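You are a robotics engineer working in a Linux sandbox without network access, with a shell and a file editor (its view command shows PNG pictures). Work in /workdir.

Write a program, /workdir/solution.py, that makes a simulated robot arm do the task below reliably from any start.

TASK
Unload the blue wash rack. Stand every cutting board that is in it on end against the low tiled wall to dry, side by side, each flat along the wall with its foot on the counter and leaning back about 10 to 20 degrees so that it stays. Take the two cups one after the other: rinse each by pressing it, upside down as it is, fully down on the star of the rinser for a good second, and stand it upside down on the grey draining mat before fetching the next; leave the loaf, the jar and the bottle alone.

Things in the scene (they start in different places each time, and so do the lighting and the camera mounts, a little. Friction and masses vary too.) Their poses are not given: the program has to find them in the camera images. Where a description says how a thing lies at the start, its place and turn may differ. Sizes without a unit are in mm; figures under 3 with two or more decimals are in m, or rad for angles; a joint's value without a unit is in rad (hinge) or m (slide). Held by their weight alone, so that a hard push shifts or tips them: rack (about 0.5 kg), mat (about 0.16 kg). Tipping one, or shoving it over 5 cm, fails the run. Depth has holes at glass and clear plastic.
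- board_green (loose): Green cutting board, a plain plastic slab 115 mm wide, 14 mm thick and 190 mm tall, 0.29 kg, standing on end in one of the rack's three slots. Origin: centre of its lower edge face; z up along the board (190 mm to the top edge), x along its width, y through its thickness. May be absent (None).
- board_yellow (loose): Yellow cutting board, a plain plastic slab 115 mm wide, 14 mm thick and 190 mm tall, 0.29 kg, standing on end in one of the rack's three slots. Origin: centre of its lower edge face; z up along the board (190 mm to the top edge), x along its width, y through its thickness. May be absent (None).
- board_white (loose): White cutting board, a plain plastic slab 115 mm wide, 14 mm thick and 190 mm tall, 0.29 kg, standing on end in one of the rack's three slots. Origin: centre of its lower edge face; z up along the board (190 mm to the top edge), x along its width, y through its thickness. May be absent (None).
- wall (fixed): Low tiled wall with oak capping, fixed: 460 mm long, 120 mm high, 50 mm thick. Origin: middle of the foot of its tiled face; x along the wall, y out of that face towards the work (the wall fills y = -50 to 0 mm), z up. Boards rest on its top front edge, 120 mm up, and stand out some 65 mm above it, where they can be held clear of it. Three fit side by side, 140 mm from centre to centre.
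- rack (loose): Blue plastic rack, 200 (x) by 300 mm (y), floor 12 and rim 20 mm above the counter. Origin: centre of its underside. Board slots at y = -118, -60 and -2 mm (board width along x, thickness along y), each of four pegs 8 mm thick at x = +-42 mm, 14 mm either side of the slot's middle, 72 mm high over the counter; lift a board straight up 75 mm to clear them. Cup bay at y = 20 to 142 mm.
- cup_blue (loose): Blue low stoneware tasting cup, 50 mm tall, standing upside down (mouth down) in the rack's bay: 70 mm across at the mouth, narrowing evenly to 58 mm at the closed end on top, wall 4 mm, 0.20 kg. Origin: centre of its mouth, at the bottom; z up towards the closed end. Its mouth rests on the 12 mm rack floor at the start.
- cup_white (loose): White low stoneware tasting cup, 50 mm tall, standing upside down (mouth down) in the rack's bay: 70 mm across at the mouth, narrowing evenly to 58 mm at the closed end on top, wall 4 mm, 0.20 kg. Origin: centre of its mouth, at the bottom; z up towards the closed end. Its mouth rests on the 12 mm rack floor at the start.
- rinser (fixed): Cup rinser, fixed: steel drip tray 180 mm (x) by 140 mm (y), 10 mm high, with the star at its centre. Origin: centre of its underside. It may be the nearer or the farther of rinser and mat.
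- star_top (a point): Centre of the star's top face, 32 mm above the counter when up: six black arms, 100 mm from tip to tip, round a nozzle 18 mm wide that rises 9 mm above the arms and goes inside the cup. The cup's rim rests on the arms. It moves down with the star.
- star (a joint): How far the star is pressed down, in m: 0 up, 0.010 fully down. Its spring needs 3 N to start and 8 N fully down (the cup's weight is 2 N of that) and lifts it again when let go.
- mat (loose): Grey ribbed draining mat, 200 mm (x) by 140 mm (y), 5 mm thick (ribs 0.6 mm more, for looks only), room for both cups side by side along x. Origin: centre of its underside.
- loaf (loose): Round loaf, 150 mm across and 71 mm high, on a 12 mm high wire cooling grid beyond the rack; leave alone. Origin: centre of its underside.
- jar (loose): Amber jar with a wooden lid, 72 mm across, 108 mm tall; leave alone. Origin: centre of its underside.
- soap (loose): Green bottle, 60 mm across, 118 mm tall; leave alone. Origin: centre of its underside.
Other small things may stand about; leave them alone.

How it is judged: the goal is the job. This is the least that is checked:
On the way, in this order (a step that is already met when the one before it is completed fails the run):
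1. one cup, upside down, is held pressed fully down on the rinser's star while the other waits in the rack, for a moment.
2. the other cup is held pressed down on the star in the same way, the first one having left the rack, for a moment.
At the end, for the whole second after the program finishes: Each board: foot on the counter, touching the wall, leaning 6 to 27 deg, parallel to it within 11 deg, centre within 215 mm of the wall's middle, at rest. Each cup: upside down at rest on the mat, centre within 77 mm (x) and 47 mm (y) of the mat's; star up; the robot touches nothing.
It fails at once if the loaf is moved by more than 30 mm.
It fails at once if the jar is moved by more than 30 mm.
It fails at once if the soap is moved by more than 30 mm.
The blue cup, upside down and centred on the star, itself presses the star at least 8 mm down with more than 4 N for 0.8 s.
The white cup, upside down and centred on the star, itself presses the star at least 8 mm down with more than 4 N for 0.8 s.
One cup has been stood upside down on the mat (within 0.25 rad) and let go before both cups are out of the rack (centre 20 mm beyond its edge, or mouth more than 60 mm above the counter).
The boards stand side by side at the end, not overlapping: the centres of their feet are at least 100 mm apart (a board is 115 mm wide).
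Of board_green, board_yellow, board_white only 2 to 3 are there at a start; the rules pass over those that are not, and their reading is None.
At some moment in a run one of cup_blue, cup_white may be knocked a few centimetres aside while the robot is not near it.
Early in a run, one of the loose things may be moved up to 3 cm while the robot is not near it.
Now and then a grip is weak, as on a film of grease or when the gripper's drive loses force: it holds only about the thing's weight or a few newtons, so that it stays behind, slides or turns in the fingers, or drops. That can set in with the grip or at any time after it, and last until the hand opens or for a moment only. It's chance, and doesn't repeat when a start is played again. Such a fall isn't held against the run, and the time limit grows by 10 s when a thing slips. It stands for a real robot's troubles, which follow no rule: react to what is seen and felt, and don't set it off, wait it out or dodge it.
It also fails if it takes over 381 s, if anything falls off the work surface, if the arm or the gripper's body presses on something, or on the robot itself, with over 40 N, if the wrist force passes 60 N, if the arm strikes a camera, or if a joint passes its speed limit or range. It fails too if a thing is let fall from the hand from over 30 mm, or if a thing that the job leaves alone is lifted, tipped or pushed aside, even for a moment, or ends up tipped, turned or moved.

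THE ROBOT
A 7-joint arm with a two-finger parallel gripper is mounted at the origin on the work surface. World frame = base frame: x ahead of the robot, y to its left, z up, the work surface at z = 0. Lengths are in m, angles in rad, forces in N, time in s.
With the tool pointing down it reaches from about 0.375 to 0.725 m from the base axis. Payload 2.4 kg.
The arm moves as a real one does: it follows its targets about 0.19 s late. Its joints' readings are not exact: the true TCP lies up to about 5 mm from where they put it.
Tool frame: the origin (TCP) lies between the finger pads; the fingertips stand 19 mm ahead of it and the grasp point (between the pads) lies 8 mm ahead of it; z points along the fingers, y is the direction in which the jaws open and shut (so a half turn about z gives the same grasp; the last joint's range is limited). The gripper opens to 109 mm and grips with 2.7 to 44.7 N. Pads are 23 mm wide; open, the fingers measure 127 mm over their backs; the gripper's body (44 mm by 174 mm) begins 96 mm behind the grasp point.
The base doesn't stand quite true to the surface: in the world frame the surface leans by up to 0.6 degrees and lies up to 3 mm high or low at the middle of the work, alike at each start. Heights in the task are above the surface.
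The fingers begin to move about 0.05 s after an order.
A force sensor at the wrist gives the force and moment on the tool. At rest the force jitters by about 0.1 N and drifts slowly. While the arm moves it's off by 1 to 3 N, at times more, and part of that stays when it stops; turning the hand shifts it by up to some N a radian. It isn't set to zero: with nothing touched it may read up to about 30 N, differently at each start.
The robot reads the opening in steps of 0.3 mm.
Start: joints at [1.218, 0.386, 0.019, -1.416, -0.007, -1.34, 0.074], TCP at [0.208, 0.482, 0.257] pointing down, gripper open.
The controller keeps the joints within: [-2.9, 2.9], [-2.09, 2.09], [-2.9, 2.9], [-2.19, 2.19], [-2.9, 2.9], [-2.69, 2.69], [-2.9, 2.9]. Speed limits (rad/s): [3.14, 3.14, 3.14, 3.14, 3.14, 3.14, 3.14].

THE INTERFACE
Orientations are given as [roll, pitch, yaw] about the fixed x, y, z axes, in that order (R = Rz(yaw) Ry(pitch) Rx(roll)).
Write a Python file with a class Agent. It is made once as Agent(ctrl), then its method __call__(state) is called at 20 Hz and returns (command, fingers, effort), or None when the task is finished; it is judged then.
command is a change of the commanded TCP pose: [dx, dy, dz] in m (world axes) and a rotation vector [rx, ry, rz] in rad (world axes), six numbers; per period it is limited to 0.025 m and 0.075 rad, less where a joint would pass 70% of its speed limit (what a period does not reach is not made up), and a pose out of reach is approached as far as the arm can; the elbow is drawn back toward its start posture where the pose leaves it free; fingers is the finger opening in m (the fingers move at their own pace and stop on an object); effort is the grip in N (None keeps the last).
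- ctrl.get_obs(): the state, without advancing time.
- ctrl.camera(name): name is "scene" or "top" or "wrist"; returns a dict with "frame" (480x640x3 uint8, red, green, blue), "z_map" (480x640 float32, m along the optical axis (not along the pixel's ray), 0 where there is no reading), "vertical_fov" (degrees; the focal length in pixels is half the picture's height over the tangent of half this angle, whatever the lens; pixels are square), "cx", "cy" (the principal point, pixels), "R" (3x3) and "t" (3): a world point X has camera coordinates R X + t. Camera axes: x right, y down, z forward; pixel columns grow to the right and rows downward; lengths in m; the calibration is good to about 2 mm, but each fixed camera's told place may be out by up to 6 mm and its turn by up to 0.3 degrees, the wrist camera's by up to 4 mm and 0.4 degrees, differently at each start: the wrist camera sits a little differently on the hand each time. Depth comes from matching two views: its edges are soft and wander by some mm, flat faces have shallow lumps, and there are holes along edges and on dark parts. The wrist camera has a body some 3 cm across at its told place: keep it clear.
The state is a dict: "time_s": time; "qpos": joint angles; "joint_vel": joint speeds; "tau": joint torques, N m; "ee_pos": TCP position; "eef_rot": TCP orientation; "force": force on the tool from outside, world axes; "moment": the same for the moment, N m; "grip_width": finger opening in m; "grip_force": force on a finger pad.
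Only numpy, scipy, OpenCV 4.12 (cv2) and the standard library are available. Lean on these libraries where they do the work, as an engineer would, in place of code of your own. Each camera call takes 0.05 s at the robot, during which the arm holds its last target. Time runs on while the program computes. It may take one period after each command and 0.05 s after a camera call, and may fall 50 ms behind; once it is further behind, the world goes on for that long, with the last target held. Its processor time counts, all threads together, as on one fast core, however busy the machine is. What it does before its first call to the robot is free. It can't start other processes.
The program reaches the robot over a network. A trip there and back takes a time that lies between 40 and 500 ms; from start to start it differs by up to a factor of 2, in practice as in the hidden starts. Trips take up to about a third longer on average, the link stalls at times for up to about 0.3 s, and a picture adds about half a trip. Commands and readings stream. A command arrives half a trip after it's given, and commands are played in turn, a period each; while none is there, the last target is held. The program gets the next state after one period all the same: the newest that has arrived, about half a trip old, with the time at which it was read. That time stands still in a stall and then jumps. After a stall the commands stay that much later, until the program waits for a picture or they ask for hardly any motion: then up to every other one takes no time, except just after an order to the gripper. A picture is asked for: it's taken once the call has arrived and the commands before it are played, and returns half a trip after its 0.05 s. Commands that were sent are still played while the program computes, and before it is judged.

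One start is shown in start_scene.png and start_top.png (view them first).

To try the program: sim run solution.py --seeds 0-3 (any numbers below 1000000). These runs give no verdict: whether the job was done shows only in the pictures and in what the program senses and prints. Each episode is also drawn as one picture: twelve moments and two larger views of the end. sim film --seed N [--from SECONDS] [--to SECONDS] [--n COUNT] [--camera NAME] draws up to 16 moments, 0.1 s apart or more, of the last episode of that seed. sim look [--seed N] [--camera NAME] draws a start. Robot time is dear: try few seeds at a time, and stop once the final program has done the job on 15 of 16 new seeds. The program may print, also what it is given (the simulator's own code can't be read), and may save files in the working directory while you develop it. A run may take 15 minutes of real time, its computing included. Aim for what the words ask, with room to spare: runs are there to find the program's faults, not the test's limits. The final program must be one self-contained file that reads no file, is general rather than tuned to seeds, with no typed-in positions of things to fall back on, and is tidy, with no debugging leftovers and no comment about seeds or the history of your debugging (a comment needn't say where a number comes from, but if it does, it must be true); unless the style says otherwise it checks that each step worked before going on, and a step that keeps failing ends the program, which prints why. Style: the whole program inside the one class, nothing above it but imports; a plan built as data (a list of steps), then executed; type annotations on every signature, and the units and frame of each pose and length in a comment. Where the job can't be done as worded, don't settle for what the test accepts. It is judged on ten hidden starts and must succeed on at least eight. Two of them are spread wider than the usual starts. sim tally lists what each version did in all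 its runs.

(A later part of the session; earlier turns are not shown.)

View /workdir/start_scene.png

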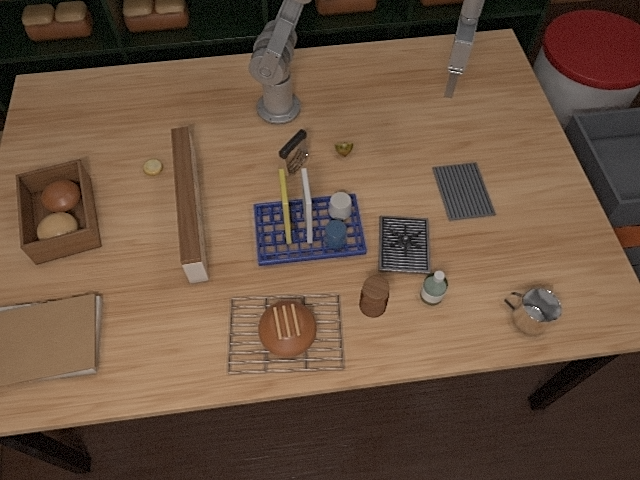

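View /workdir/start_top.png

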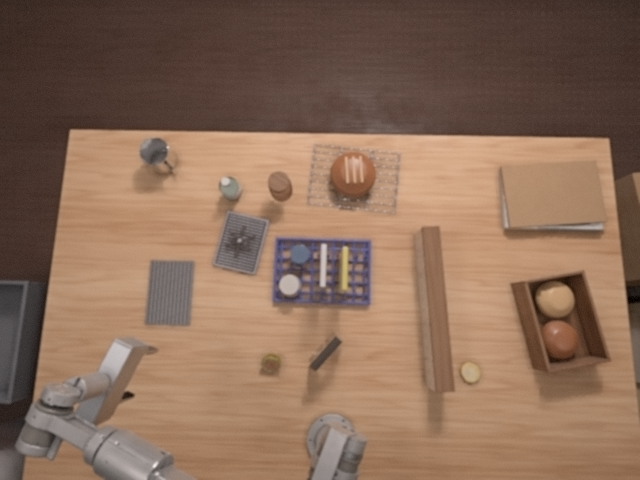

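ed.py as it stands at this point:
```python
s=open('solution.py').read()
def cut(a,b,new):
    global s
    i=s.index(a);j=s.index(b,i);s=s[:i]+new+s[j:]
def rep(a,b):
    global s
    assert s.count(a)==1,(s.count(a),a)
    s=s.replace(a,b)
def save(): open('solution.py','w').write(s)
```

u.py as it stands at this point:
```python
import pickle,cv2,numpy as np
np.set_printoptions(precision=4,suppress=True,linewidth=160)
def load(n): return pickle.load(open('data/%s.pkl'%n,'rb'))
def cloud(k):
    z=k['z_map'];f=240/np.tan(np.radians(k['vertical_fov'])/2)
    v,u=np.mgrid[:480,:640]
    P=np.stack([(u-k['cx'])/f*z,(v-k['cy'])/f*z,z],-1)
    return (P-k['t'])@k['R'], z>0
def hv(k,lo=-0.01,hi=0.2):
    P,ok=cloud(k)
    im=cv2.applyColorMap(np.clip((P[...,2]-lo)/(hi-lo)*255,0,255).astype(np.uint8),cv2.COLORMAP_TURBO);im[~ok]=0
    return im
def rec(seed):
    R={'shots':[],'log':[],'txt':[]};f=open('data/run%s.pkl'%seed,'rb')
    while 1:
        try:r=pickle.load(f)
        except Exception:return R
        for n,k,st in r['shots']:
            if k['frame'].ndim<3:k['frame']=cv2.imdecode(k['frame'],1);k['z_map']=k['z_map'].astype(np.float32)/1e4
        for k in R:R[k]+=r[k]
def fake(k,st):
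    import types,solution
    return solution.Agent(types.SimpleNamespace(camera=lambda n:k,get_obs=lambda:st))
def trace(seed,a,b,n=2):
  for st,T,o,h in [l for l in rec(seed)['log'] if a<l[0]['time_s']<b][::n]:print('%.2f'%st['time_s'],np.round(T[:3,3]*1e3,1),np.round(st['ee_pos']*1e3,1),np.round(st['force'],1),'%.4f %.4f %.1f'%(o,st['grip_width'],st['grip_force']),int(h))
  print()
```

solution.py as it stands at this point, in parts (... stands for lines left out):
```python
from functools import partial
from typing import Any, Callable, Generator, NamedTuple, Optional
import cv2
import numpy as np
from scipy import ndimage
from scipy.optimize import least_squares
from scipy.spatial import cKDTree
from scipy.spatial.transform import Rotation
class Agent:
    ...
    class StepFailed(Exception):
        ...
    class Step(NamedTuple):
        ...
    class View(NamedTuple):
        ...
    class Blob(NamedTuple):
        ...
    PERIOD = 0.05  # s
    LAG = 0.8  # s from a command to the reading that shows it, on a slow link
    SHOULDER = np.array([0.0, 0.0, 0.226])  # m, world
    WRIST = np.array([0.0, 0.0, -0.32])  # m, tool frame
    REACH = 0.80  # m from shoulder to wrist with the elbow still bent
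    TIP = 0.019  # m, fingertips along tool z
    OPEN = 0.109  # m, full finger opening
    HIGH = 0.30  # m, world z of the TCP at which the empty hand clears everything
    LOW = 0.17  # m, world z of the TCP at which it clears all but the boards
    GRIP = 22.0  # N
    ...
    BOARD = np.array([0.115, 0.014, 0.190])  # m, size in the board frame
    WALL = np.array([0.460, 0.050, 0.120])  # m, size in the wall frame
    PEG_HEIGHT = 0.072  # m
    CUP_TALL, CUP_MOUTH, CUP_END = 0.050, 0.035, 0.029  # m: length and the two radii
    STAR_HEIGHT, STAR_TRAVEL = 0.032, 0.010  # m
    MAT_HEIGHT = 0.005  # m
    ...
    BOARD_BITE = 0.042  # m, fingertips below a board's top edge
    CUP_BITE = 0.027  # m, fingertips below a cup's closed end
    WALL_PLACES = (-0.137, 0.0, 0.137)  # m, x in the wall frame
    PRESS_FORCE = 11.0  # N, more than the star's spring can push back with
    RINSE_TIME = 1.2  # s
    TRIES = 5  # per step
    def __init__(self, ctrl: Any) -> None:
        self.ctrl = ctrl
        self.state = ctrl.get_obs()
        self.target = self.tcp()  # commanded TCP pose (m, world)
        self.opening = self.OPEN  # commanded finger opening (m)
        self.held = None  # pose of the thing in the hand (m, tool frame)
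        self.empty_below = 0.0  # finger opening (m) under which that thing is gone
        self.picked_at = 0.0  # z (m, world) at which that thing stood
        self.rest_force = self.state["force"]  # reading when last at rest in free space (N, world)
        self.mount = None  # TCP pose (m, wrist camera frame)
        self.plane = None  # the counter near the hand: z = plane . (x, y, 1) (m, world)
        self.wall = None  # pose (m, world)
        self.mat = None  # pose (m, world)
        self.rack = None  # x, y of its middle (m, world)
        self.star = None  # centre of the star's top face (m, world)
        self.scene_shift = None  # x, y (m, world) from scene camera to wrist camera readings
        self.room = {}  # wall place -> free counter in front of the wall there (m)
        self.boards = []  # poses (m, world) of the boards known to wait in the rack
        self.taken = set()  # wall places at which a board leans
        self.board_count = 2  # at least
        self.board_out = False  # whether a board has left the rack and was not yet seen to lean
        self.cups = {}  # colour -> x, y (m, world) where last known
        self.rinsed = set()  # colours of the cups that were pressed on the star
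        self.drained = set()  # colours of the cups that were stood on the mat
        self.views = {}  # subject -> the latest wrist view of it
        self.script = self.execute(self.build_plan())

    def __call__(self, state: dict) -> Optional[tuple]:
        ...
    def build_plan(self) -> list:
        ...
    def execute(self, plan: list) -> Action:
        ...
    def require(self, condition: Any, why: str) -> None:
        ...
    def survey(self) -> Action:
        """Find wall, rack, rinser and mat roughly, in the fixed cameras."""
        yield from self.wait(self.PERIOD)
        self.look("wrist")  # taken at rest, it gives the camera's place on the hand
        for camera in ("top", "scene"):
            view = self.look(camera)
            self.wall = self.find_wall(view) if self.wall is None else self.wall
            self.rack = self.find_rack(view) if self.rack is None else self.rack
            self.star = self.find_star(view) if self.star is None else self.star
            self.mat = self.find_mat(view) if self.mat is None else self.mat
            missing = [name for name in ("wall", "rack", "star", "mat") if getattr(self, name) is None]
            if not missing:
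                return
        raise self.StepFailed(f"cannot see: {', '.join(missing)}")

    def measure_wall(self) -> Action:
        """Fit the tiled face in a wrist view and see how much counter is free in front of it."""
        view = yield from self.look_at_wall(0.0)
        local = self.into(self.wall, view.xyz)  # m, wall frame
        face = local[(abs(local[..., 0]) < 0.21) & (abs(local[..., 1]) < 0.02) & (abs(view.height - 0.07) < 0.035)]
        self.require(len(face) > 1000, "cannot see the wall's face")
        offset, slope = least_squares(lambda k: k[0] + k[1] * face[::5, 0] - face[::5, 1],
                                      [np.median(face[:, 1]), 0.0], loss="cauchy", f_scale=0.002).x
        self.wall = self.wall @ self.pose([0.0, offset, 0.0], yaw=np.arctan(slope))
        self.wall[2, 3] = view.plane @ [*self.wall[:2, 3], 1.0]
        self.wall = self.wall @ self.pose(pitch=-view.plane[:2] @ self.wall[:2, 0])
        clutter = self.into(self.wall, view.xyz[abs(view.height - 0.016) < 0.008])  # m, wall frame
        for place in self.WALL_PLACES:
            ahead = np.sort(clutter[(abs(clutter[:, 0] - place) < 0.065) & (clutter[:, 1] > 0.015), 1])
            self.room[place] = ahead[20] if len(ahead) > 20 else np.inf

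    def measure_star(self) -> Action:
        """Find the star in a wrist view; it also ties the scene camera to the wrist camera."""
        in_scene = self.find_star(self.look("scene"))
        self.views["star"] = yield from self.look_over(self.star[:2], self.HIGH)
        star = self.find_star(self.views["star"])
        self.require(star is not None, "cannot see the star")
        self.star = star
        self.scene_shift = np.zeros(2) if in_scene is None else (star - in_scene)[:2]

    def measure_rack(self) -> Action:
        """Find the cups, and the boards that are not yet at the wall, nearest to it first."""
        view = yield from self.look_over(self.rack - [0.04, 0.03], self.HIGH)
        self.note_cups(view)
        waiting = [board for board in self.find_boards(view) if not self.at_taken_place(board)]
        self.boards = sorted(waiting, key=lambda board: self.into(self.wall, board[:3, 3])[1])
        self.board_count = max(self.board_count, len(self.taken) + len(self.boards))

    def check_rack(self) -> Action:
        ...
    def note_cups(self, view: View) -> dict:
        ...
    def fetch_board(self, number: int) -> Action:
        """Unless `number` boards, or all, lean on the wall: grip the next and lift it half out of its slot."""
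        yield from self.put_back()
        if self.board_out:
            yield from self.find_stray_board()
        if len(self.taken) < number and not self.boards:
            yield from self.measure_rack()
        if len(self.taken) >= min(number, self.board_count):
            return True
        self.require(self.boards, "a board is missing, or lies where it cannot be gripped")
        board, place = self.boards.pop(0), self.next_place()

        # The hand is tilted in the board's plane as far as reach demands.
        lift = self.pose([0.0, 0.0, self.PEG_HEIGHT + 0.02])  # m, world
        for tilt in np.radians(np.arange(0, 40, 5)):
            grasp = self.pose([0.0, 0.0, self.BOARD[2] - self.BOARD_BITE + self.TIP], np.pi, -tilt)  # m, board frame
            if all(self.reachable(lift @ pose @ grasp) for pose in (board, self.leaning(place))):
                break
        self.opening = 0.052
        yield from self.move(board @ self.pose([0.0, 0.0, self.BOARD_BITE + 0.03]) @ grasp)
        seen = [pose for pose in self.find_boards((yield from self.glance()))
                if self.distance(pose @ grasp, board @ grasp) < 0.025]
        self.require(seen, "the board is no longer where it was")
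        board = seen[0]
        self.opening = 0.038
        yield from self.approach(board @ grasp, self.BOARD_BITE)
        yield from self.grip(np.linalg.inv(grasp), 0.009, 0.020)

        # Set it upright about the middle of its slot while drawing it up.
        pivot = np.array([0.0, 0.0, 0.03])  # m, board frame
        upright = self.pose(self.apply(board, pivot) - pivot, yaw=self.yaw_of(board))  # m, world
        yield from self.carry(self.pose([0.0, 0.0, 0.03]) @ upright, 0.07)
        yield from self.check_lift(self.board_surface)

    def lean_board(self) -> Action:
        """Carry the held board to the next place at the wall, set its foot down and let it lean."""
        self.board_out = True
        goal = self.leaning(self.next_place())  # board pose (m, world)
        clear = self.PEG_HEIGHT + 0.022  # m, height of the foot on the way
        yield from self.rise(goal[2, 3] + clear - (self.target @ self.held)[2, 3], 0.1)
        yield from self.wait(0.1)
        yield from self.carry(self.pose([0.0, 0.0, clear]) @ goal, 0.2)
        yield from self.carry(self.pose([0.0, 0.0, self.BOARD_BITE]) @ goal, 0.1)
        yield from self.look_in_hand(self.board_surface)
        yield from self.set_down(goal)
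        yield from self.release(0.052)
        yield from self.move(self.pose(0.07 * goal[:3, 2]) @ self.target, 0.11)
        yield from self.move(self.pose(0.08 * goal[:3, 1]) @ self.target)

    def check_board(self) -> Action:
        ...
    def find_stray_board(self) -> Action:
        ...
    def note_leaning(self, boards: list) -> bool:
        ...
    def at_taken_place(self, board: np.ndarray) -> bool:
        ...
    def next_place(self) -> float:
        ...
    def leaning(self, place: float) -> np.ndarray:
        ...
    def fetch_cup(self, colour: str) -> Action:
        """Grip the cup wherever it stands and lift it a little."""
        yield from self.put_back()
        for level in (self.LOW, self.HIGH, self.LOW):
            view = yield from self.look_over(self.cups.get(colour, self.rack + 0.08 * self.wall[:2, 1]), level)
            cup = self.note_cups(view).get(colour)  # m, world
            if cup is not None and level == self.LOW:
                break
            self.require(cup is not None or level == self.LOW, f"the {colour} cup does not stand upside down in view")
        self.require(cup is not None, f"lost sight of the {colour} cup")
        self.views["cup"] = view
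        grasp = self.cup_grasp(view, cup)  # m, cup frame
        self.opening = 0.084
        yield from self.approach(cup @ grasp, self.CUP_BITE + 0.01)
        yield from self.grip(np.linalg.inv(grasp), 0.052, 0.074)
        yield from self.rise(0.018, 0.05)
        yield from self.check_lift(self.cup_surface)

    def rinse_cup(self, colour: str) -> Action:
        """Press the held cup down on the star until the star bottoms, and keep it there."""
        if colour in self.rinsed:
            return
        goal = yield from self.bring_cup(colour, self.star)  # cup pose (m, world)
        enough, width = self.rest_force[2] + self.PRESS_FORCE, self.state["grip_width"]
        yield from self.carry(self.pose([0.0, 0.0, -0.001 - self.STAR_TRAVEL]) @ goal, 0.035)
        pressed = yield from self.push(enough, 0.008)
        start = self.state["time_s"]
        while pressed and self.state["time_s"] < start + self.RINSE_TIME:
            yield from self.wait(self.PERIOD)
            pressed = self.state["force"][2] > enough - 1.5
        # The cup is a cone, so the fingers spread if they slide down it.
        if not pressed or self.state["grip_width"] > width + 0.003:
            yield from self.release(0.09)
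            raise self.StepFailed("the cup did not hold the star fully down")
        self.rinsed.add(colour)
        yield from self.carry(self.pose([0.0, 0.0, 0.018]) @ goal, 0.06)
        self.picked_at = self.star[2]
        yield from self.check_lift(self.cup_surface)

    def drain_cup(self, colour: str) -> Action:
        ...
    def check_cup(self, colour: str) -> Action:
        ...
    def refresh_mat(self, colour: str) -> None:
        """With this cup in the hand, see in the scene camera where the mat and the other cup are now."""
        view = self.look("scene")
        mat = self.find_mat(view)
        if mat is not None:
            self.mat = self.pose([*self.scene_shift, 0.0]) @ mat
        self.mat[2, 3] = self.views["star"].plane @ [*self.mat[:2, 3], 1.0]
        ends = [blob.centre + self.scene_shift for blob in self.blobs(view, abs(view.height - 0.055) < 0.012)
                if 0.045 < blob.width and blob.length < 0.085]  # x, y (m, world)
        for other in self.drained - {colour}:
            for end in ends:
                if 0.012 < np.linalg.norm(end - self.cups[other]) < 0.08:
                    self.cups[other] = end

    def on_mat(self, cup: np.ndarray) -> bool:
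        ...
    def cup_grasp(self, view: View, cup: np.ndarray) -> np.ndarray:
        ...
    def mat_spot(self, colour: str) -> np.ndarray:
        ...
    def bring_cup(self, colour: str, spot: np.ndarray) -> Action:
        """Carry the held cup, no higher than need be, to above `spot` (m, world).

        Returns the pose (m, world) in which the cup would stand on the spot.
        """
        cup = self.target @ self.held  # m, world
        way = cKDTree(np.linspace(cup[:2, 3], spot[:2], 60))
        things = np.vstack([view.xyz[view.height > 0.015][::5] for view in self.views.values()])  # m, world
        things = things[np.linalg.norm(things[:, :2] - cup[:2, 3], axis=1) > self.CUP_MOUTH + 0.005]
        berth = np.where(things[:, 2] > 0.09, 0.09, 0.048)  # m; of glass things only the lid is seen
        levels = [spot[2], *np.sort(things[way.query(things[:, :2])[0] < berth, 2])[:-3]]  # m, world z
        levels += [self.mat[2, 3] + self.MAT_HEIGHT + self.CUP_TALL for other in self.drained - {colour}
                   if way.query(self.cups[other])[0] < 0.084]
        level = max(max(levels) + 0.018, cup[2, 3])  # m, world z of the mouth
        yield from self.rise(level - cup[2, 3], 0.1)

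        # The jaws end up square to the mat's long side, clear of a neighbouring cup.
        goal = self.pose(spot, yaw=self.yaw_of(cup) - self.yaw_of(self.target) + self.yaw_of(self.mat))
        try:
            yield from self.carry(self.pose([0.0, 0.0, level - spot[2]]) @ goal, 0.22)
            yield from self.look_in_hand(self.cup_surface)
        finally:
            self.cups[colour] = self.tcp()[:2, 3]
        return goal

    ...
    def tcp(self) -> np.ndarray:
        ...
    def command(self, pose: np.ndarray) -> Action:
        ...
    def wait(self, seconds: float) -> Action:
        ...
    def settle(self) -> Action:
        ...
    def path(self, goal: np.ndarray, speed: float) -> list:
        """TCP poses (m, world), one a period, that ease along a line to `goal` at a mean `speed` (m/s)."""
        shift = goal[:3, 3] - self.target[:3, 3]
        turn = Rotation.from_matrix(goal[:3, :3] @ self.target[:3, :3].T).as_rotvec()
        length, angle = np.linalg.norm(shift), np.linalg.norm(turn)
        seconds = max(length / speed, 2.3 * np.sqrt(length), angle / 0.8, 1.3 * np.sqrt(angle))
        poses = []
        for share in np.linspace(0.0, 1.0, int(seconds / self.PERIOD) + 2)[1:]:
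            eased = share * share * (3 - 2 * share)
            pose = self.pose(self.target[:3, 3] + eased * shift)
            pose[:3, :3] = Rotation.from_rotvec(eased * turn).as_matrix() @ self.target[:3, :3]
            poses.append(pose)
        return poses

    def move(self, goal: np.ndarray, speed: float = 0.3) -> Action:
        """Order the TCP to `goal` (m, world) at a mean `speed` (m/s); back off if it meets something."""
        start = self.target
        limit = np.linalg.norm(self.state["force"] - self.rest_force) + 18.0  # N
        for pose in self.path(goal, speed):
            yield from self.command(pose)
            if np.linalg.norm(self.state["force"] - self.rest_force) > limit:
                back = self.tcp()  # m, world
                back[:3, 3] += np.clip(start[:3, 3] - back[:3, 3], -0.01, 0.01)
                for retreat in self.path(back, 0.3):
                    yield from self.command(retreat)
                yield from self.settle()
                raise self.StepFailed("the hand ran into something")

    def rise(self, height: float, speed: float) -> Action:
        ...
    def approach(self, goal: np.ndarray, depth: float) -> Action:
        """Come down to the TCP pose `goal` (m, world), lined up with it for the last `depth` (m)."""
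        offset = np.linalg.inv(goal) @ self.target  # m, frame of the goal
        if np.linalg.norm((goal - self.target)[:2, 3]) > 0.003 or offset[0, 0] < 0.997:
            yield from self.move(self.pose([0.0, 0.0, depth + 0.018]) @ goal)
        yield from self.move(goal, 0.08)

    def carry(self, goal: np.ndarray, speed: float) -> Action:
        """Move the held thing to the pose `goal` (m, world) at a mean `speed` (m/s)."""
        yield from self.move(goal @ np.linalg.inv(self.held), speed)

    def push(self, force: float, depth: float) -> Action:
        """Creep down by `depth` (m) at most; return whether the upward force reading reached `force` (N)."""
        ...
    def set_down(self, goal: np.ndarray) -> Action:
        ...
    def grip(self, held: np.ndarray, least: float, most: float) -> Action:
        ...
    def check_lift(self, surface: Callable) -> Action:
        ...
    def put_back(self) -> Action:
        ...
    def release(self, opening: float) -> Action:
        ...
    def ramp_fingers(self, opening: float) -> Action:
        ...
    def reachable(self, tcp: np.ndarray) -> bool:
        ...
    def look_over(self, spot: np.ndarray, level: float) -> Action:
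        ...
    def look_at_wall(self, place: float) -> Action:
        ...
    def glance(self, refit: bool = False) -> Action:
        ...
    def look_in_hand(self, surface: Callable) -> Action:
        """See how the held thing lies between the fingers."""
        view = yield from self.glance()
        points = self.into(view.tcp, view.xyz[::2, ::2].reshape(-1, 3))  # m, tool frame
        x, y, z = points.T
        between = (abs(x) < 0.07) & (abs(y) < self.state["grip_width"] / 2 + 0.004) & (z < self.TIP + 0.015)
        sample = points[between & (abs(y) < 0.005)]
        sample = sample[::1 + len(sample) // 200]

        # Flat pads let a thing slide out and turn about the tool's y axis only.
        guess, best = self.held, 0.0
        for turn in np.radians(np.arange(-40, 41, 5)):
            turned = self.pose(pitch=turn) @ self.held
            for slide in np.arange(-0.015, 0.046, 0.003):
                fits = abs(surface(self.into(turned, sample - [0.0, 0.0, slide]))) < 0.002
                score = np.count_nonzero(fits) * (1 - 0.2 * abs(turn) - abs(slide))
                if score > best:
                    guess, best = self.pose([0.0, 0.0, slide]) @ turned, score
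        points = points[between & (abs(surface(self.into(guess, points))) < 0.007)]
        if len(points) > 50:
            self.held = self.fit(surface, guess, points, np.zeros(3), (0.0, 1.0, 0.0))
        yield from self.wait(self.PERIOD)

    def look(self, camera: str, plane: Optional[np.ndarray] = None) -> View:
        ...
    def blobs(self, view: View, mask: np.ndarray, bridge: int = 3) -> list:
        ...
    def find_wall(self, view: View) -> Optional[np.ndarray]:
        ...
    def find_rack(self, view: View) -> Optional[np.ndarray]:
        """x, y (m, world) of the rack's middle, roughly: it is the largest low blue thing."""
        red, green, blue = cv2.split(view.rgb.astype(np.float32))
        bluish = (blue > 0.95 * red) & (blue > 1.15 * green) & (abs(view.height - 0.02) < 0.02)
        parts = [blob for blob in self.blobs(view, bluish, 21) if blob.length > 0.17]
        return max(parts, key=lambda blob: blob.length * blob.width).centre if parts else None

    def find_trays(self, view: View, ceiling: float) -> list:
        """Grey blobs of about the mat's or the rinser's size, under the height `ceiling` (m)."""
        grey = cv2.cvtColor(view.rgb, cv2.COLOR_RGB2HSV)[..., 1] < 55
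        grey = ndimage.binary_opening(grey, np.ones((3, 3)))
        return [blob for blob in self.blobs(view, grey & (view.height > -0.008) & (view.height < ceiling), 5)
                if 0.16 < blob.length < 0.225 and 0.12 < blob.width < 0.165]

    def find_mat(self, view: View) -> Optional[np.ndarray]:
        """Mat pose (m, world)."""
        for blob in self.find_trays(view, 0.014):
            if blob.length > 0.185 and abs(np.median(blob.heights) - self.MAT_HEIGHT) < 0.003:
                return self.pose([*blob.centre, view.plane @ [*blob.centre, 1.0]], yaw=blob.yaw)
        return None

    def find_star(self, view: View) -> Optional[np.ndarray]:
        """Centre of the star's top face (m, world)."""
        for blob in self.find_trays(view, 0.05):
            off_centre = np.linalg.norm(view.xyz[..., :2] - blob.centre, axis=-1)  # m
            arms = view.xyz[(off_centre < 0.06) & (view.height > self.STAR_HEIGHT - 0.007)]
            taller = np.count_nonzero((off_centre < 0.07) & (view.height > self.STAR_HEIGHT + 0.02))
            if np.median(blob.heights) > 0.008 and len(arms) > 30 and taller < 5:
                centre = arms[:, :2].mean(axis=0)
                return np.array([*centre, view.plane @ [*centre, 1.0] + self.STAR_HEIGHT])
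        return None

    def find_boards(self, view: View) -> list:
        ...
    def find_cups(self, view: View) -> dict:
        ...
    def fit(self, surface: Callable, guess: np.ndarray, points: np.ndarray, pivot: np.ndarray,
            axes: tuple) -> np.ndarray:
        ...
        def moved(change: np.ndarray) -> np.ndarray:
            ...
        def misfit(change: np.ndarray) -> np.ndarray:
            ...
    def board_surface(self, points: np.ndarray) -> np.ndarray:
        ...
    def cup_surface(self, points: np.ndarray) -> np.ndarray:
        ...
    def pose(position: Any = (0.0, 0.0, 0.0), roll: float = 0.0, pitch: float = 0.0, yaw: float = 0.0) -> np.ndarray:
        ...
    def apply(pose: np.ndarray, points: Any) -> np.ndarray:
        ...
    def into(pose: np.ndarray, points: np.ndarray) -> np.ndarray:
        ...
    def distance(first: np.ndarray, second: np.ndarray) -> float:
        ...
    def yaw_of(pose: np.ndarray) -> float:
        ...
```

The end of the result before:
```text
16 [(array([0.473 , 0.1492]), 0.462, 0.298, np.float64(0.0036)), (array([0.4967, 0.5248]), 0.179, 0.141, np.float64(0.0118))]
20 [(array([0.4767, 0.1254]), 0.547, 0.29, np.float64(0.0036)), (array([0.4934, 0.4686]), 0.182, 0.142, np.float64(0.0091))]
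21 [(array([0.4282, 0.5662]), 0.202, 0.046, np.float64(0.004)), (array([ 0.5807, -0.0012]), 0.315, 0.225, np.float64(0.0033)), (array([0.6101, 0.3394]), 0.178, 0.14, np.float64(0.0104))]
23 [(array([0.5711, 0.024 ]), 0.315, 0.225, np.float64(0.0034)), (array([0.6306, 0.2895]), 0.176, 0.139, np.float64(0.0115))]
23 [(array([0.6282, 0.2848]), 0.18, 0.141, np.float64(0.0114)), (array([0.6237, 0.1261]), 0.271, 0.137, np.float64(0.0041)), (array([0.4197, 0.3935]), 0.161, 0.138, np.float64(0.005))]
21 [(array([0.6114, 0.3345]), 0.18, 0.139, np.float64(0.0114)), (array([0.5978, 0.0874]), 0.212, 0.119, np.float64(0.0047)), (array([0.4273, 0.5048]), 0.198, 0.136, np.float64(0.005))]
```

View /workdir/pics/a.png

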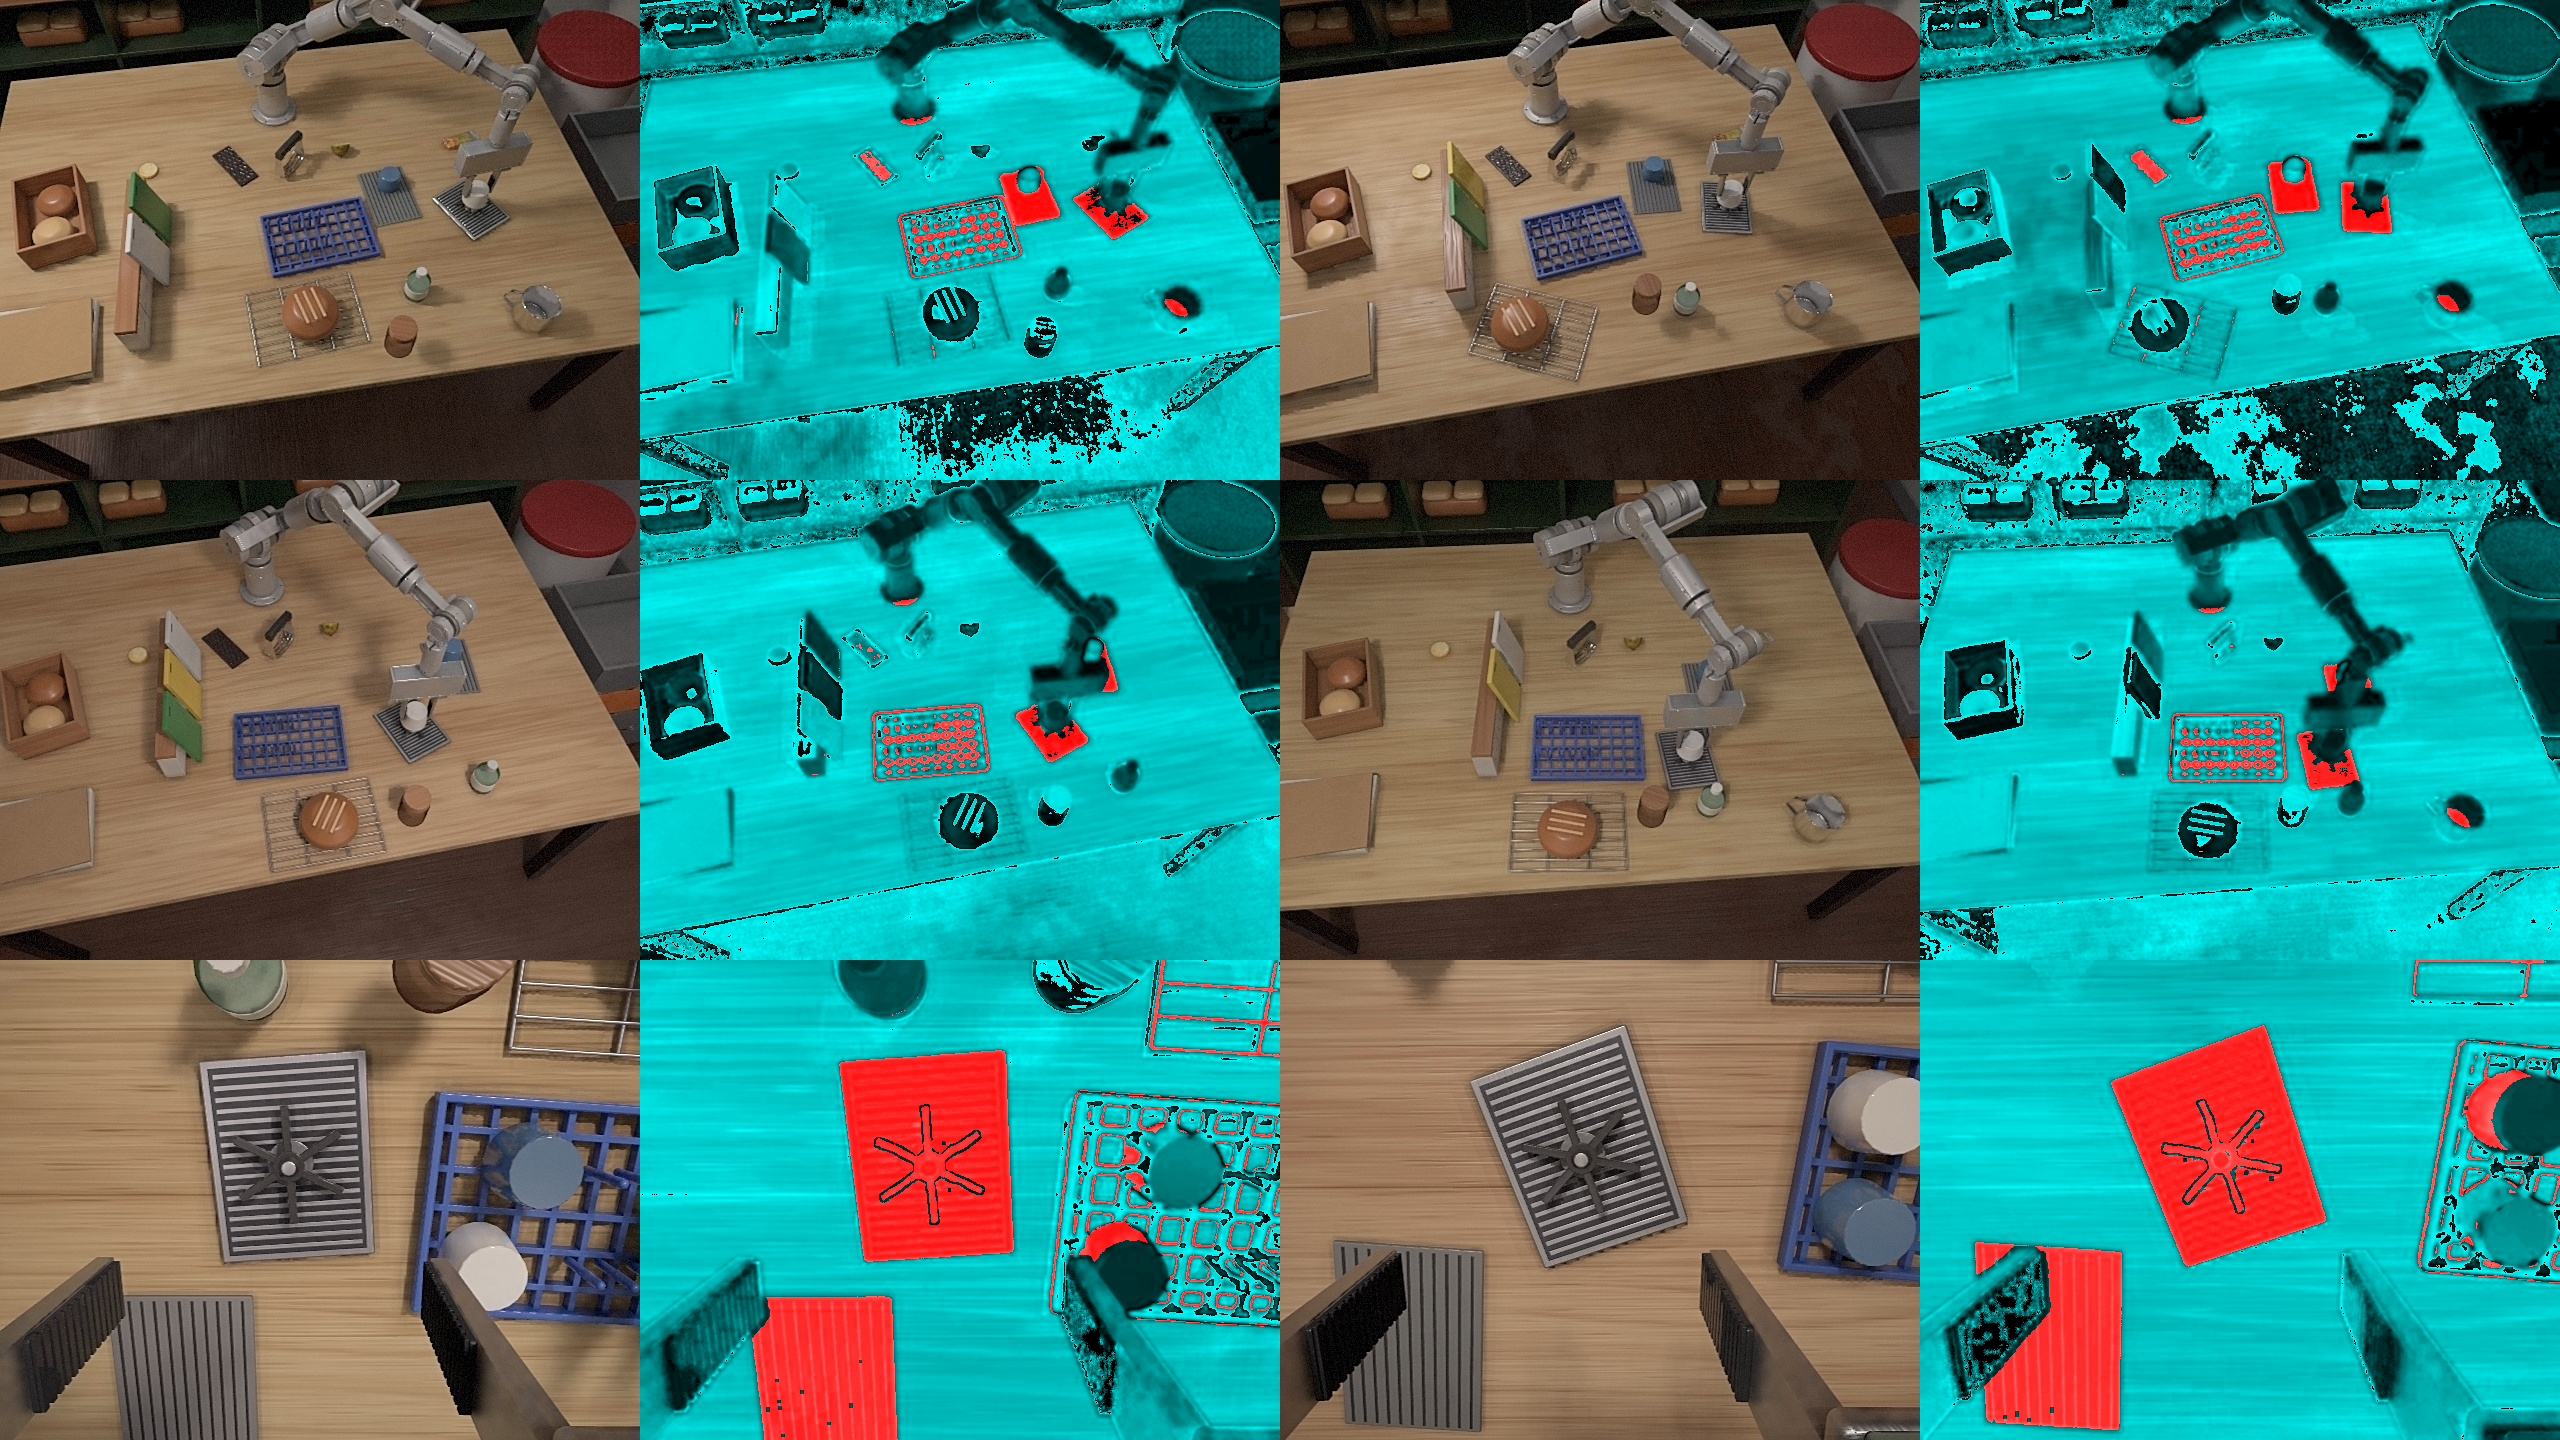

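```bash
cd /workdir; cp solution.py v3.py; python3 - <<'E'
from ed import *
cut('''        grey = ndimage.binary_opening''','''                if 0.16 <''','''        grey = ndimage.binary_opening(cv2.medianBlur(grey.astype(np.uint8), 3), np.ones((7, 7)))
        return [blob for blob in self.blobs(view, grey & ~(view.height < -0.008) & ~(view.height > ceiling), 1)
''')
rep("self.find_trays(view, 0.014)","self.find_trays(view, 0.018)")
rep("and taller < 5:","and taller < 0.1 * len(arms):")
rep("(view.height > self.STAR_HEIGHT - 0.007)]","(abs(view.height - self.STAR_HEIGHT - 0.003) < 0.01)]")
rep('''        self.views["cup"] = view
''','''        self.near_cup = view.xyz[view.height > 0.015][::5]
        self.refresh_mat(colour)
''')
rep('''        self.views = {}  # subject -> the latest wrist view of it
''','''        self.star_plane = None  # the counter about rinser and mat, like `plane` (m, world)
        self.near_star = None  # points (m, world) of what stands about the rinser, outside the rack
        self.near_cup = None  # points (m, world) of what stands about the cup last fetched
''')
rep('''        self.views["star"] = yield from self.look_over(self.star[:2], self.HIGH)
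        star = self.find_star(self.views["star"])
''','''        view = yield from self.look_over(self.star[:2], self.HIGH)
        star = self.find_star(view)
''')
rep('''        self.star = star
''','''        self.star, self.star_plane = star, view.plane
        things = view.xyz[view.height > 0.015][::5]  # m, world
        self.near_star = things[np.linalg.norm(things[:, :2] - self.rack, axis=1) > 0.18]
''')
rep('self.views["star"].plane','self.star_plane')
rep('np.vstack([view.xyz[view.height > 0.015][::5] for view in self.views.values()])','np.vstack([self.near_cup, self.near_star])')
rep('"""With this cup in the hand, see in the scene camera where the mat and the other cup are now."""','"""See where the mat and the cup other than this one are now, unless the arm hides them."""')
rep("[:-3]]","[:-8]]")
rep("self.push(enough, 0.008)","self.push(enough, 0.011)")
# room
cut('''        clutter = self.into''','    def measure_star','''        self.note_room(view)

    def note_room(self, view: View) -> None:
        """Note from a wrist view how near to the wall anything low, such as the rack's rim, comes."""
        clutter = self.into(self.wall, view.xyz[abs(view.height - 0.017) < 0.007])  # m, wall frame
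        for place in self.WALL_PLACES:
            ahead = np.sort(clutter[(abs(clutter[:, 0] - place) < 0.062) & (clutter[:, 1] > 0.02), 1])
            if len(ahead) > 40:
                self.room[place] = min(self.room[place], ahead[40])

''')
rep("self.room = {}  # wall place -> free counter in front of the wall there (m)","self.room = dict.fromkeys(self.WALL_PLACES, np.inf)  # free counter in front (m, wall frame y)")
rep('''        seen = [pose for pose in self.find_boards((yield from self.glance()))
                if self.distance(pose @ grasp, board @ grasp) < 0.025]
''','''        view = yield from self.glance()
        self.note_room(view)
        seen = [pose for pose in self.find_boards(view) if self.distance(pose @ grasp, board @ grasp) < 0.025]
''')
# path
cut('    def path(','        poses = []','''    def path(self, goal: np.ndarray, speed: float, bow: Any = 0.0) -> list:
        """TCP poses (m, world), one a period, that ease to `goal` at a mean `speed` (m/s) at most.

        Halfway, the path lies off the straight line by the vector `bow` (m, world).
        """
        shift = goal[:3, 3] - self.target[:3, 3]
        turn = Rotation.from_matrix(goal[:3, :3] @ self.target[:3, :3].T).as_rotvec()
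        length, angle = np.linalg.norm(shift), np.linalg.norm(turn)
        swing = np.arctan2(goal[1, 3], goal[0, 3]) - np.arctan2(self.target[1, 3], self.target[0, 3])
        last_joint = abs(turn[2] - swing)  # rad, roughly
        seconds = max(length / speed, 2.3 * np.sqrt(length), angle / 0.8, 1.3 * np.sqrt(angle), last_joint / 0.9)
''')
rep("self.target[:3, 3] + eased * shift)","self.target[:3, 3] + eased * shift + 4 * eased * (1 - eased) * bow)")
rep('''speed: float = 0.3) -> Action:
        """Order the TCP to `goal` (m, world) at a mean `speed` (m/s); back off if it meets something."""''','''speed: float = 0.3, bow: Any = 0.0) -> Action:
        """Order the TCP along the `path` to `goal` (m, world); back off if it meets something."""''')
rep("for pose in self.path(goal, speed):","for pose in self.path(goal, speed, bow):")
cut('    def carry(','    def push','''    def carry(self, goal: np.ndarray, speed: float, bow: Any = 0.0) -> Action:
        """Like `move`, but `goal` is the pose (m, world) of the held thing."""
        yield from self.move(goal @ np.linalg.inv(self.held), speed, bow)

''')
rep('''        yield from self.carry(self.pose([0.0, 0.0, clear]) @ goal, 0.2)
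''','''        # Head for the wall first and along it later, clear of whatever stands beside the rack.
        along, across, _ = self.into(self.wall, goal[:3, 3]) - self.into(self.wall, (self.target @ self.held)[:3, 3])
        bow = self.wall[:3, :3] @ [-along / 4, across / 8, 0.0]  # m, world
        yield from self.carry(self.pose([0.0, 0.0, clear]) @ goal, 0.2, bow)
''')
save()
from u import *
for s in list(range(8,12))+list(range(16,24)):
    S=rec(s)['shots'];print(s,end=' ')
    for j,(n,k,st) in enumerate(S):
        if n!='wrist' or j in(3,len(S)-1):
            a=fake(k,st);v=a.look(n);m=a.find_mat(v);print(n[0],m if m is None else m[:2,3].round(3),'S' if a.find_star(v) is not None else '-',end=' | ')
    print()
for i in range(16):
  d=load('s%d'%i);print(i,end=' ')
  for c in('top','scene','top2','scene2'):
    a=fake(d[c],d['st']);v=a.look(c);print([(round(b.length*1e3),round(b.width*1e3)) for b in a.find_trays(v,.05)],a.find_mat(v) is not None,a.find_star(v) is not None,end='|')
  print()
E
```

```text
8 t [ 0.609 -0.052] S | s [0.434 0.154] S | w [0.425 0.155] S | s [0.436 0.155] - | s [0.434 0.155] - | w [0.428 0.157] - | 
9 t [0.492 0.285] S | s [0.482 0.289] S | w [0.486 0.281] S | s [0.481 0.288] - | s [0.482 0.288] - | w [0.486 0.281] S | 
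10 t [0.445 0.462] S | s [0.446 0.468] S | w [0.442 0.464] S | s [0.447 0.465] - | s [0.448 0.464] - | w [0.442 0.465] - | 
11 t [0.406 0.474] S | s [0.413 0.468] S | w None - | s [0.411 0.469] - | s [0.412 0.469] - | w [0.411 0.472] - | 
16 t [0.526 0.017] S | s [0.419 0.323] S | w [0.402 0.297] S | s [0.413 0.298] - | s [0.412 0.297] - | w [0.403 0.298] S | 
17 t [0.496 0.454] S | s [0.507 0.447] S | w [0.506 0.446] S | s [0.508 0.447] - | s [0.513 0.446] - | w [0.506 0.444] - | 
18 t [0.533 0.441] S | s [0.535 0.444] S | w [0.53  0.437] S | s [0.536 0.444] - | s [0.537 0.444] - | w [0.529 0.437] S | 
19 t [0.462 0.542] S | s [0.455 0.54 ] S | w [0.461 0.542] S | s [0.458 0.541] - | s None - | w [0.46  0.541] S | 
20 t [0.375 0.298] S | s [0.379 0.3  ] S | w [0.373 0.277] S | s [0.377 0.275] - | s [0.378 0.276] - | w [0.374 0.279] - | 
21 t [0.432 0.515] S | s [0.423 0.512] S | w [0.427 0.505] S | s None - | s None - | w [0.427 0.506] - | 
22 t [0.487 0.326] S | s [0.482 0.333] S | w [0.488 0.327] S | s [0.501 0.321] - | s [0.501 0.322] - | w [0.505 0.317] S | 
23 t [0.404 0.391] S | s [0.402 0.397] - | w None S | s None - | s None - | w [0.4   0.393] - | 
0 [(199, 137), (181, 157), (183, 144)] True True|[(188, 150), (201, 143)] True True|[(198, 137), (180, 158), (182, 142)] True True|[(186, 148), (201, 142)] True True|
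1 [(196, 135), (180, 139)] True True|[(193, 150), (205, 142)] True True|[(196, 136), (180, 139)] True True|[(196, 150), (205, 141)] True True|
2 [(190, 133), (185, 147)] True True|[(174, 137), (194, 134)] True True|[(190, 134), (185, 146)] True True|[(174, 137), (195, 136)] True True|
3 [(213, 140), (163, 148), (182, 142), (196, 137)] True True|[(196, 137), (172, 135)] True True|[(212, 141), (164, 148), (181, 142), (196, 136)] True True|[(197, 138)] True False|
4 [(196, 134), (177, 136)] True True|[(173, 137), (220, 163), (199, 136)] True True|[(195, 135), (177, 136)] True True|[(173, 136), (199, 137)] True True|
5 [(197, 139), (186, 146)] True True|[(184, 147), (199, 139)] True True|[(197, 139), (186, 148)] True True|[(182, 147), (198, 140)] True True|
6 [(178, 136), (194, 136)] True True|[(199, 137), (222, 143), (184, 143)] True True|[(179, 136), (194, 135)] True True|[(199, 138), (184, 143)] True True|
7 [(198, 136), (178, 137), (160, 153)] True True|[] True False|[(197, 136), (178, 138)] True True|[] True False|
8 [(214, 130), (181, 143), (196, 137)] True True|[(199, 139), (180, 140), (189, 144)] True True|[(181, 144), (197, 137)] True True|[(200, 138), (177, 140), (188, 148)] True True|
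9 [(193, 135), (185, 146)] True True|[(184, 150), (198, 138)] True True|[(193, 135), (185, 146)] True True|[(182, 150), (198, 139)] True True|
10 [(180, 136), (193, 134)] True True|[(207, 145), (214, 123), (180, 138), (189, 146)] True True|[(181, 136), (194, 134)] True True|[(207, 143), (210, 120), (180, 138), (190, 146)] True True|
11 [(178, 136), (192, 132)] True True|[(192, 134), (182, 139)] True True|[(178, 136), (191, 133)] True True|[(190, 135), (184, 141)] True True|
12 [(183, 147), (198, 138)] True True|[(198, 140), (210, 164), (183, 143)] True True|[(184, 146), (198, 139)] True True|[(200, 140), (209, 163), (183, 143)] True True|
13 [(200, 143), (185, 146)] True True|[(176, 142), (198, 138)] True True|[(199, 143), (186, 146)] True True|[(179, 141), (202, 139)] True True|
14 [(183, 141), (198, 141)] True True|[(195, 136), (172, 132)] True True|[(182, 142), (199, 139)] True True|[(197, 135), (169, 133)] True True|
15 [(198, 140), (182, 144)] True True|[(180, 146), (203, 141)] True True|[(198, 139), (182, 144)] True True|[(179, 147), (204, 141)] True True|
```

```bash
cd /workdir; python3 - <<'E'
from ed import *
rep("self.rack = None  # x, y of its middle (m, world)","self.rack = None  # rough pose of its middle, x along its long side (m, world)")
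cut('''            self.star = self.find_star(view) if''','''            missing =''','''            if self.rack is not None:
                self.star = self.find_star(view) if self.star is None else self.star
                self.mat = self.find_mat(view) if self.mat is None else self.mat
''')
rep("things[np.linalg.norm(things[:, :2] - self.rack, axis=1) > 0.18]","things[~self.over_rack(things)]")
rep("self.rack - [0.04, 0.03]","self.rack[:2, 3] - [0.04, 0.03]")
rep("self.rack + 0.08 * self.wall[:2, 1]), level)","bay), level)")
rep("        for level in (self.LOW","        bay = self.rack[:2, 3] + 0.08 * self.wall[:2, 1]  # x, y (m, world)\n        for level in (self.LOW")
rep('"""x, y (m, world) of the rack\'s middle, roughly: it is the largest low blue thing."""','"""Rough pose (m, world) of the rack, which is the largest low blue thing."""')
cut('''        return max(parts, key=lambda blob: blob.length * blob.width)''','''                if 0.16 <''','''        if not parts:
            return None
        rack = max(parts, key=lambda blob: blob.length * blob.width)
        return self.pose([*rack.centre, 0.0], yaw=rack.yaw)

    def over_rack(self, points: np.ndarray) -> np.ndarray:
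        """Which of these points (m, world) lie within the rack's outline."""
        return np.all(abs(self.into(self.rack, points)[..., :2]) < [0.155, 0.105], axis=-1)

    def find_trays(self, view: View, ceiling: float) -> list:
        """Grey or raised blobs of about the mat's or the rinser's size, under the height `ceiling` (m)."""
        grey = cv2.cvtColor(view.rgb, cv2.COLOR_RGB2HSV)[..., 1] < 55
        mask = (grey | (view.height > 0.009)) & ~self.over_rack(view.xyz)
        mask = ndimage.binary_opening(cv2.medianBlur(mask.astype(np.uint8), 3), np.ones((7, 7)))
        return [blob for blob in self.blobs(view, mask & (view.height > -0.008) & (view.height < ceiling), 3)
''')
save()
from u import *
def _r(T): return None if T is None else np.r_[T[:2,3].round(3),round(np.degrees(np.arctan2(T[1,0],T[0,0])))]
for s in list(range(8,12))+list(range(16,24)):
    S=rec(s)['shots'];print(s,end=' ');rack=None
    for j,(n,k,st) in enumerate(S):
        if n!='wrist' or j in(3,len(S)-1):
            a=fake(k,st);v=a.look(n)
            if rack is None: rack=a.find_rack(v);print(_r(rack),end='')
            a.rack=rack;m=a.find_mat(v);print(n[0],m if m is None else m[:2,3].round(3),'S' if a.find_star(v) is not None else '-',end=' | ')
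    print()
for i in range(16):
  d=load('s%d'%i);print(i,end=' ');rack=None
  for c in('top','scene','top2','scene2'):
    a=fake(d[c],d['st']);v=a.look(c)
    if rack is None: rack=a.find_rack(v);print(_r(rack),end='')
    a.rack=rack;print([(round(b.length*1e3),round(b.width*1e3)) for b in a.find_trays(v,.05)],int(a.find_mat(v) is not None),int(a.find_star(v) is not None),end='|')
  print()
E
```

```text
8 [ 0.606 -0.102 88.   ]t [0.43  0.155] S | s [0.434 0.154] S | w [0.425 0.155] S | s [0.436 0.155] - | s [0.434 0.155] - | w [0.428 0.157] - | 
9 [  0.502   0.033 -84.   ]t [0.492 0.285] S | s [0.482 0.289] S | w [0.486 0.281] S | s [0.481 0.288] - | s [0.482 0.288] - | w [0.486 0.281] S | 
10 [  0.487  -0.02  -85.   ]t [0.445 0.462] S | s [0.446 0.468] S | w [0.442 0.464] S | s [0.447 0.465] - | s [0.448 0.464] - | w [0.442 0.465] - | 
11 [ 0.585 -0.053 85.   ]t [0.406 0.474] S | s [0.413 0.468] S | w None - | s [0.411 0.469] - | s [0.412 0.469] - | w [0.411 0.472] - | 
16 [  0.518   0.068 -85.   ]t [0.41  0.309] S | s [0.419 0.323] S | w [0.402 0.297] S | s [0.413 0.294] - | s [0.41  0.292] - | w [0.403 0.298] S | 
17 [  0.47  -0.   -88.  ]t [0.496 0.454] S | s [0.507 0.447] S | w [0.506 0.446] S | s [0.508 0.447] - | s [0.509 0.446] - | w [0.506 0.444] - | 
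18 [  0.485  -0.018 -87.   ]t [0.533 0.441] S | s [0.535 0.444] S | w [0.53  0.437] S | s [0.536 0.444] - | s [0.536 0.444] - | w [0.529 0.437] S | 
19 [  0.441   0.086 -89.   ]t [0.462 0.542] S | s [0.455 0.54 ] S | w [0.461 0.542] S | s [0.456 0.541] - | s [0.453 0.541] - | w [0.46  0.541] S | 
20 [  0.523   0.031 -83.   ]t [0.375 0.298] S | s [0.379 0.3  ] S | w [0.373 0.277] S | s [0.376 0.276] - | s [0.378 0.276] - | w [0.374 0.279] - | 
21 [ 0.595  0.003 85.   ]t [0.432 0.515] S | s [0.423 0.512] S | w [0.427 0.505] S | s None - | s None - | w [0.427 0.506] - | 
22 [  0.553   0.053 -85.   ]t [0.487 0.326] S | s [0.482 0.333] S | w [0.488 0.327] S | s [0.501 0.321] - | s [0.501 0.322] - | w [0.505 0.317] S | 
23 [ 0.581  0.015 86.   ]t [0.404 0.391] S | s [0.402 0.397] S | w None S | s None - | s None - | w [0.4   0.393] - | 
0 [  0.592  -0.096 -87.   ][(199, 137), (183, 144)] 1 1|[(213, 147), (188, 150), (201, 143)] 1 1|[(198, 137), (182, 142)] 1 1|[(208, 144), (186, 148), (201, 142)] 1 1|
1 [ 0.524 -0.017 88.   ][(196, 135), (180, 139)] 1 1|[(206, 152), (193, 150), (205, 142)] 1 1|[(196, 136), (180, 139)] 1 1|[(213, 150), (197, 150), (205, 141)] 1 1|
2 [ 0.475 -0.109 84.   ][(190, 133), (185, 147)] 1 1|[(174, 138), (207, 150), (194, 134)] 1 1|[(190, 134), (185, 146)] 1 1|[(174, 138), (195, 136)] 1 1|
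3 [ 0.596 -0.139 85.   ][(185, 142), (196, 137)] 1 1|[(196, 137), (211, 147), (179, 134)] 1 1|[(181, 142), (196, 136)] 1 1|[(197, 138), (177, 135)] 1 1|
4 [ 0.508  0.043 85.   ][(196, 134), (177, 138)] 1 1|[(173, 137), (209, 149), (199, 136)] 1 1|[(195, 135), (178, 139)] 1 1|[(176, 137), (214, 147), (199, 137)] 1 1|
5 [ 0.479 -0.066 84.   ][(197, 139), (186, 146)] 1 1|[(218, 149), (184, 147), (199, 139)] 1 1|[(197, 139), (186, 148)] 1 1|[(209, 152), (182, 147), (198, 140)] 1 1|
6 [ 0.583 -0.101 88.   ][(179, 140), (194, 136)] 1 1|[(199, 137), (184, 144)] 1 1|[(180, 138), (194, 135)] 1 1|[(214, 148), (199, 138), (184, 143)] 1 1|
7 [  0.492   0.062 -85.   ][(198, 136), (178, 139)] 1 1|[(178, 140), (208, 149), (194, 135)] 1 1|[(197, 136), (178, 141)] 1 1|[(175, 136), (207, 150), (196, 134)] 1 1|
8 [ 0.607 -0.101 88.   ][(181, 143), (196, 137)] 1 1|[(207, 150), (199, 139), (180, 140)] 1 1|[(181, 144), (197, 137)] 1 1|[(206, 149), (200, 138), (182, 140)] 1 1|
9 [  0.502   0.032 -84.   ][(193, 135), (185, 146)] 1 1|[(184, 150), (213, 147), (198, 138)] 1 1|[(193, 135), (185, 146)] 1 1|[(185, 150), (211, 150), (198, 139)] 1 1|
10 [  0.487  -0.021 -86.   ][(180, 136), (193, 134)] 1 1|[(209, 148), (207, 145), (189, 146)] 1 1|[(181, 139), (194, 134)] 1 1|[(214, 146), (207, 143), (190, 146)] 1 1|
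11 [ 0.584 -0.054 85.   ][(180, 138), (192, 132)] 1 1|[(211, 151), (192, 134), (182, 142)] 1 1|[(178, 141), (191, 133)] 1 1|[(190, 135), (163, 131), (184, 141)] 1 1|
12 [ 0.481 -0.051 84.   ][(183, 147), (198, 138)] 1 1|[(210, 153), (198, 140), (183, 143)] 1 1|[(184, 146), (198, 139)] 1 1|[(212, 148), (200, 140), (183, 143)] 1 1|
13 [ 0.515 -0.096 83.   ][(200, 143), (185, 146)] 1 1|[(178, 143), (212, 150), (198, 138)] 1 1|[(199, 143), (186, 147)] 1 1|[(180, 141), (207, 153), (202, 139)] 1 1|
14 [  0.545  -0.074 -87.   ][(183, 141), (198, 141)] 1 1|[(207, 150), (195, 136), (172, 135)] 1 1|[(182, 142), (199, 139)] 1 1|[(208, 151), (197, 135), (174, 136)] 1 1|
15 [ 0.496 -0.143 88.   ][(198, 140), (182, 144)] 1 1|[(180, 146), (210, 148), (203, 141)] 1 1|[(198, 139), (182, 144)] 1 1|[(179, 147), (210, 149), (204, 141)] 1 1|
```

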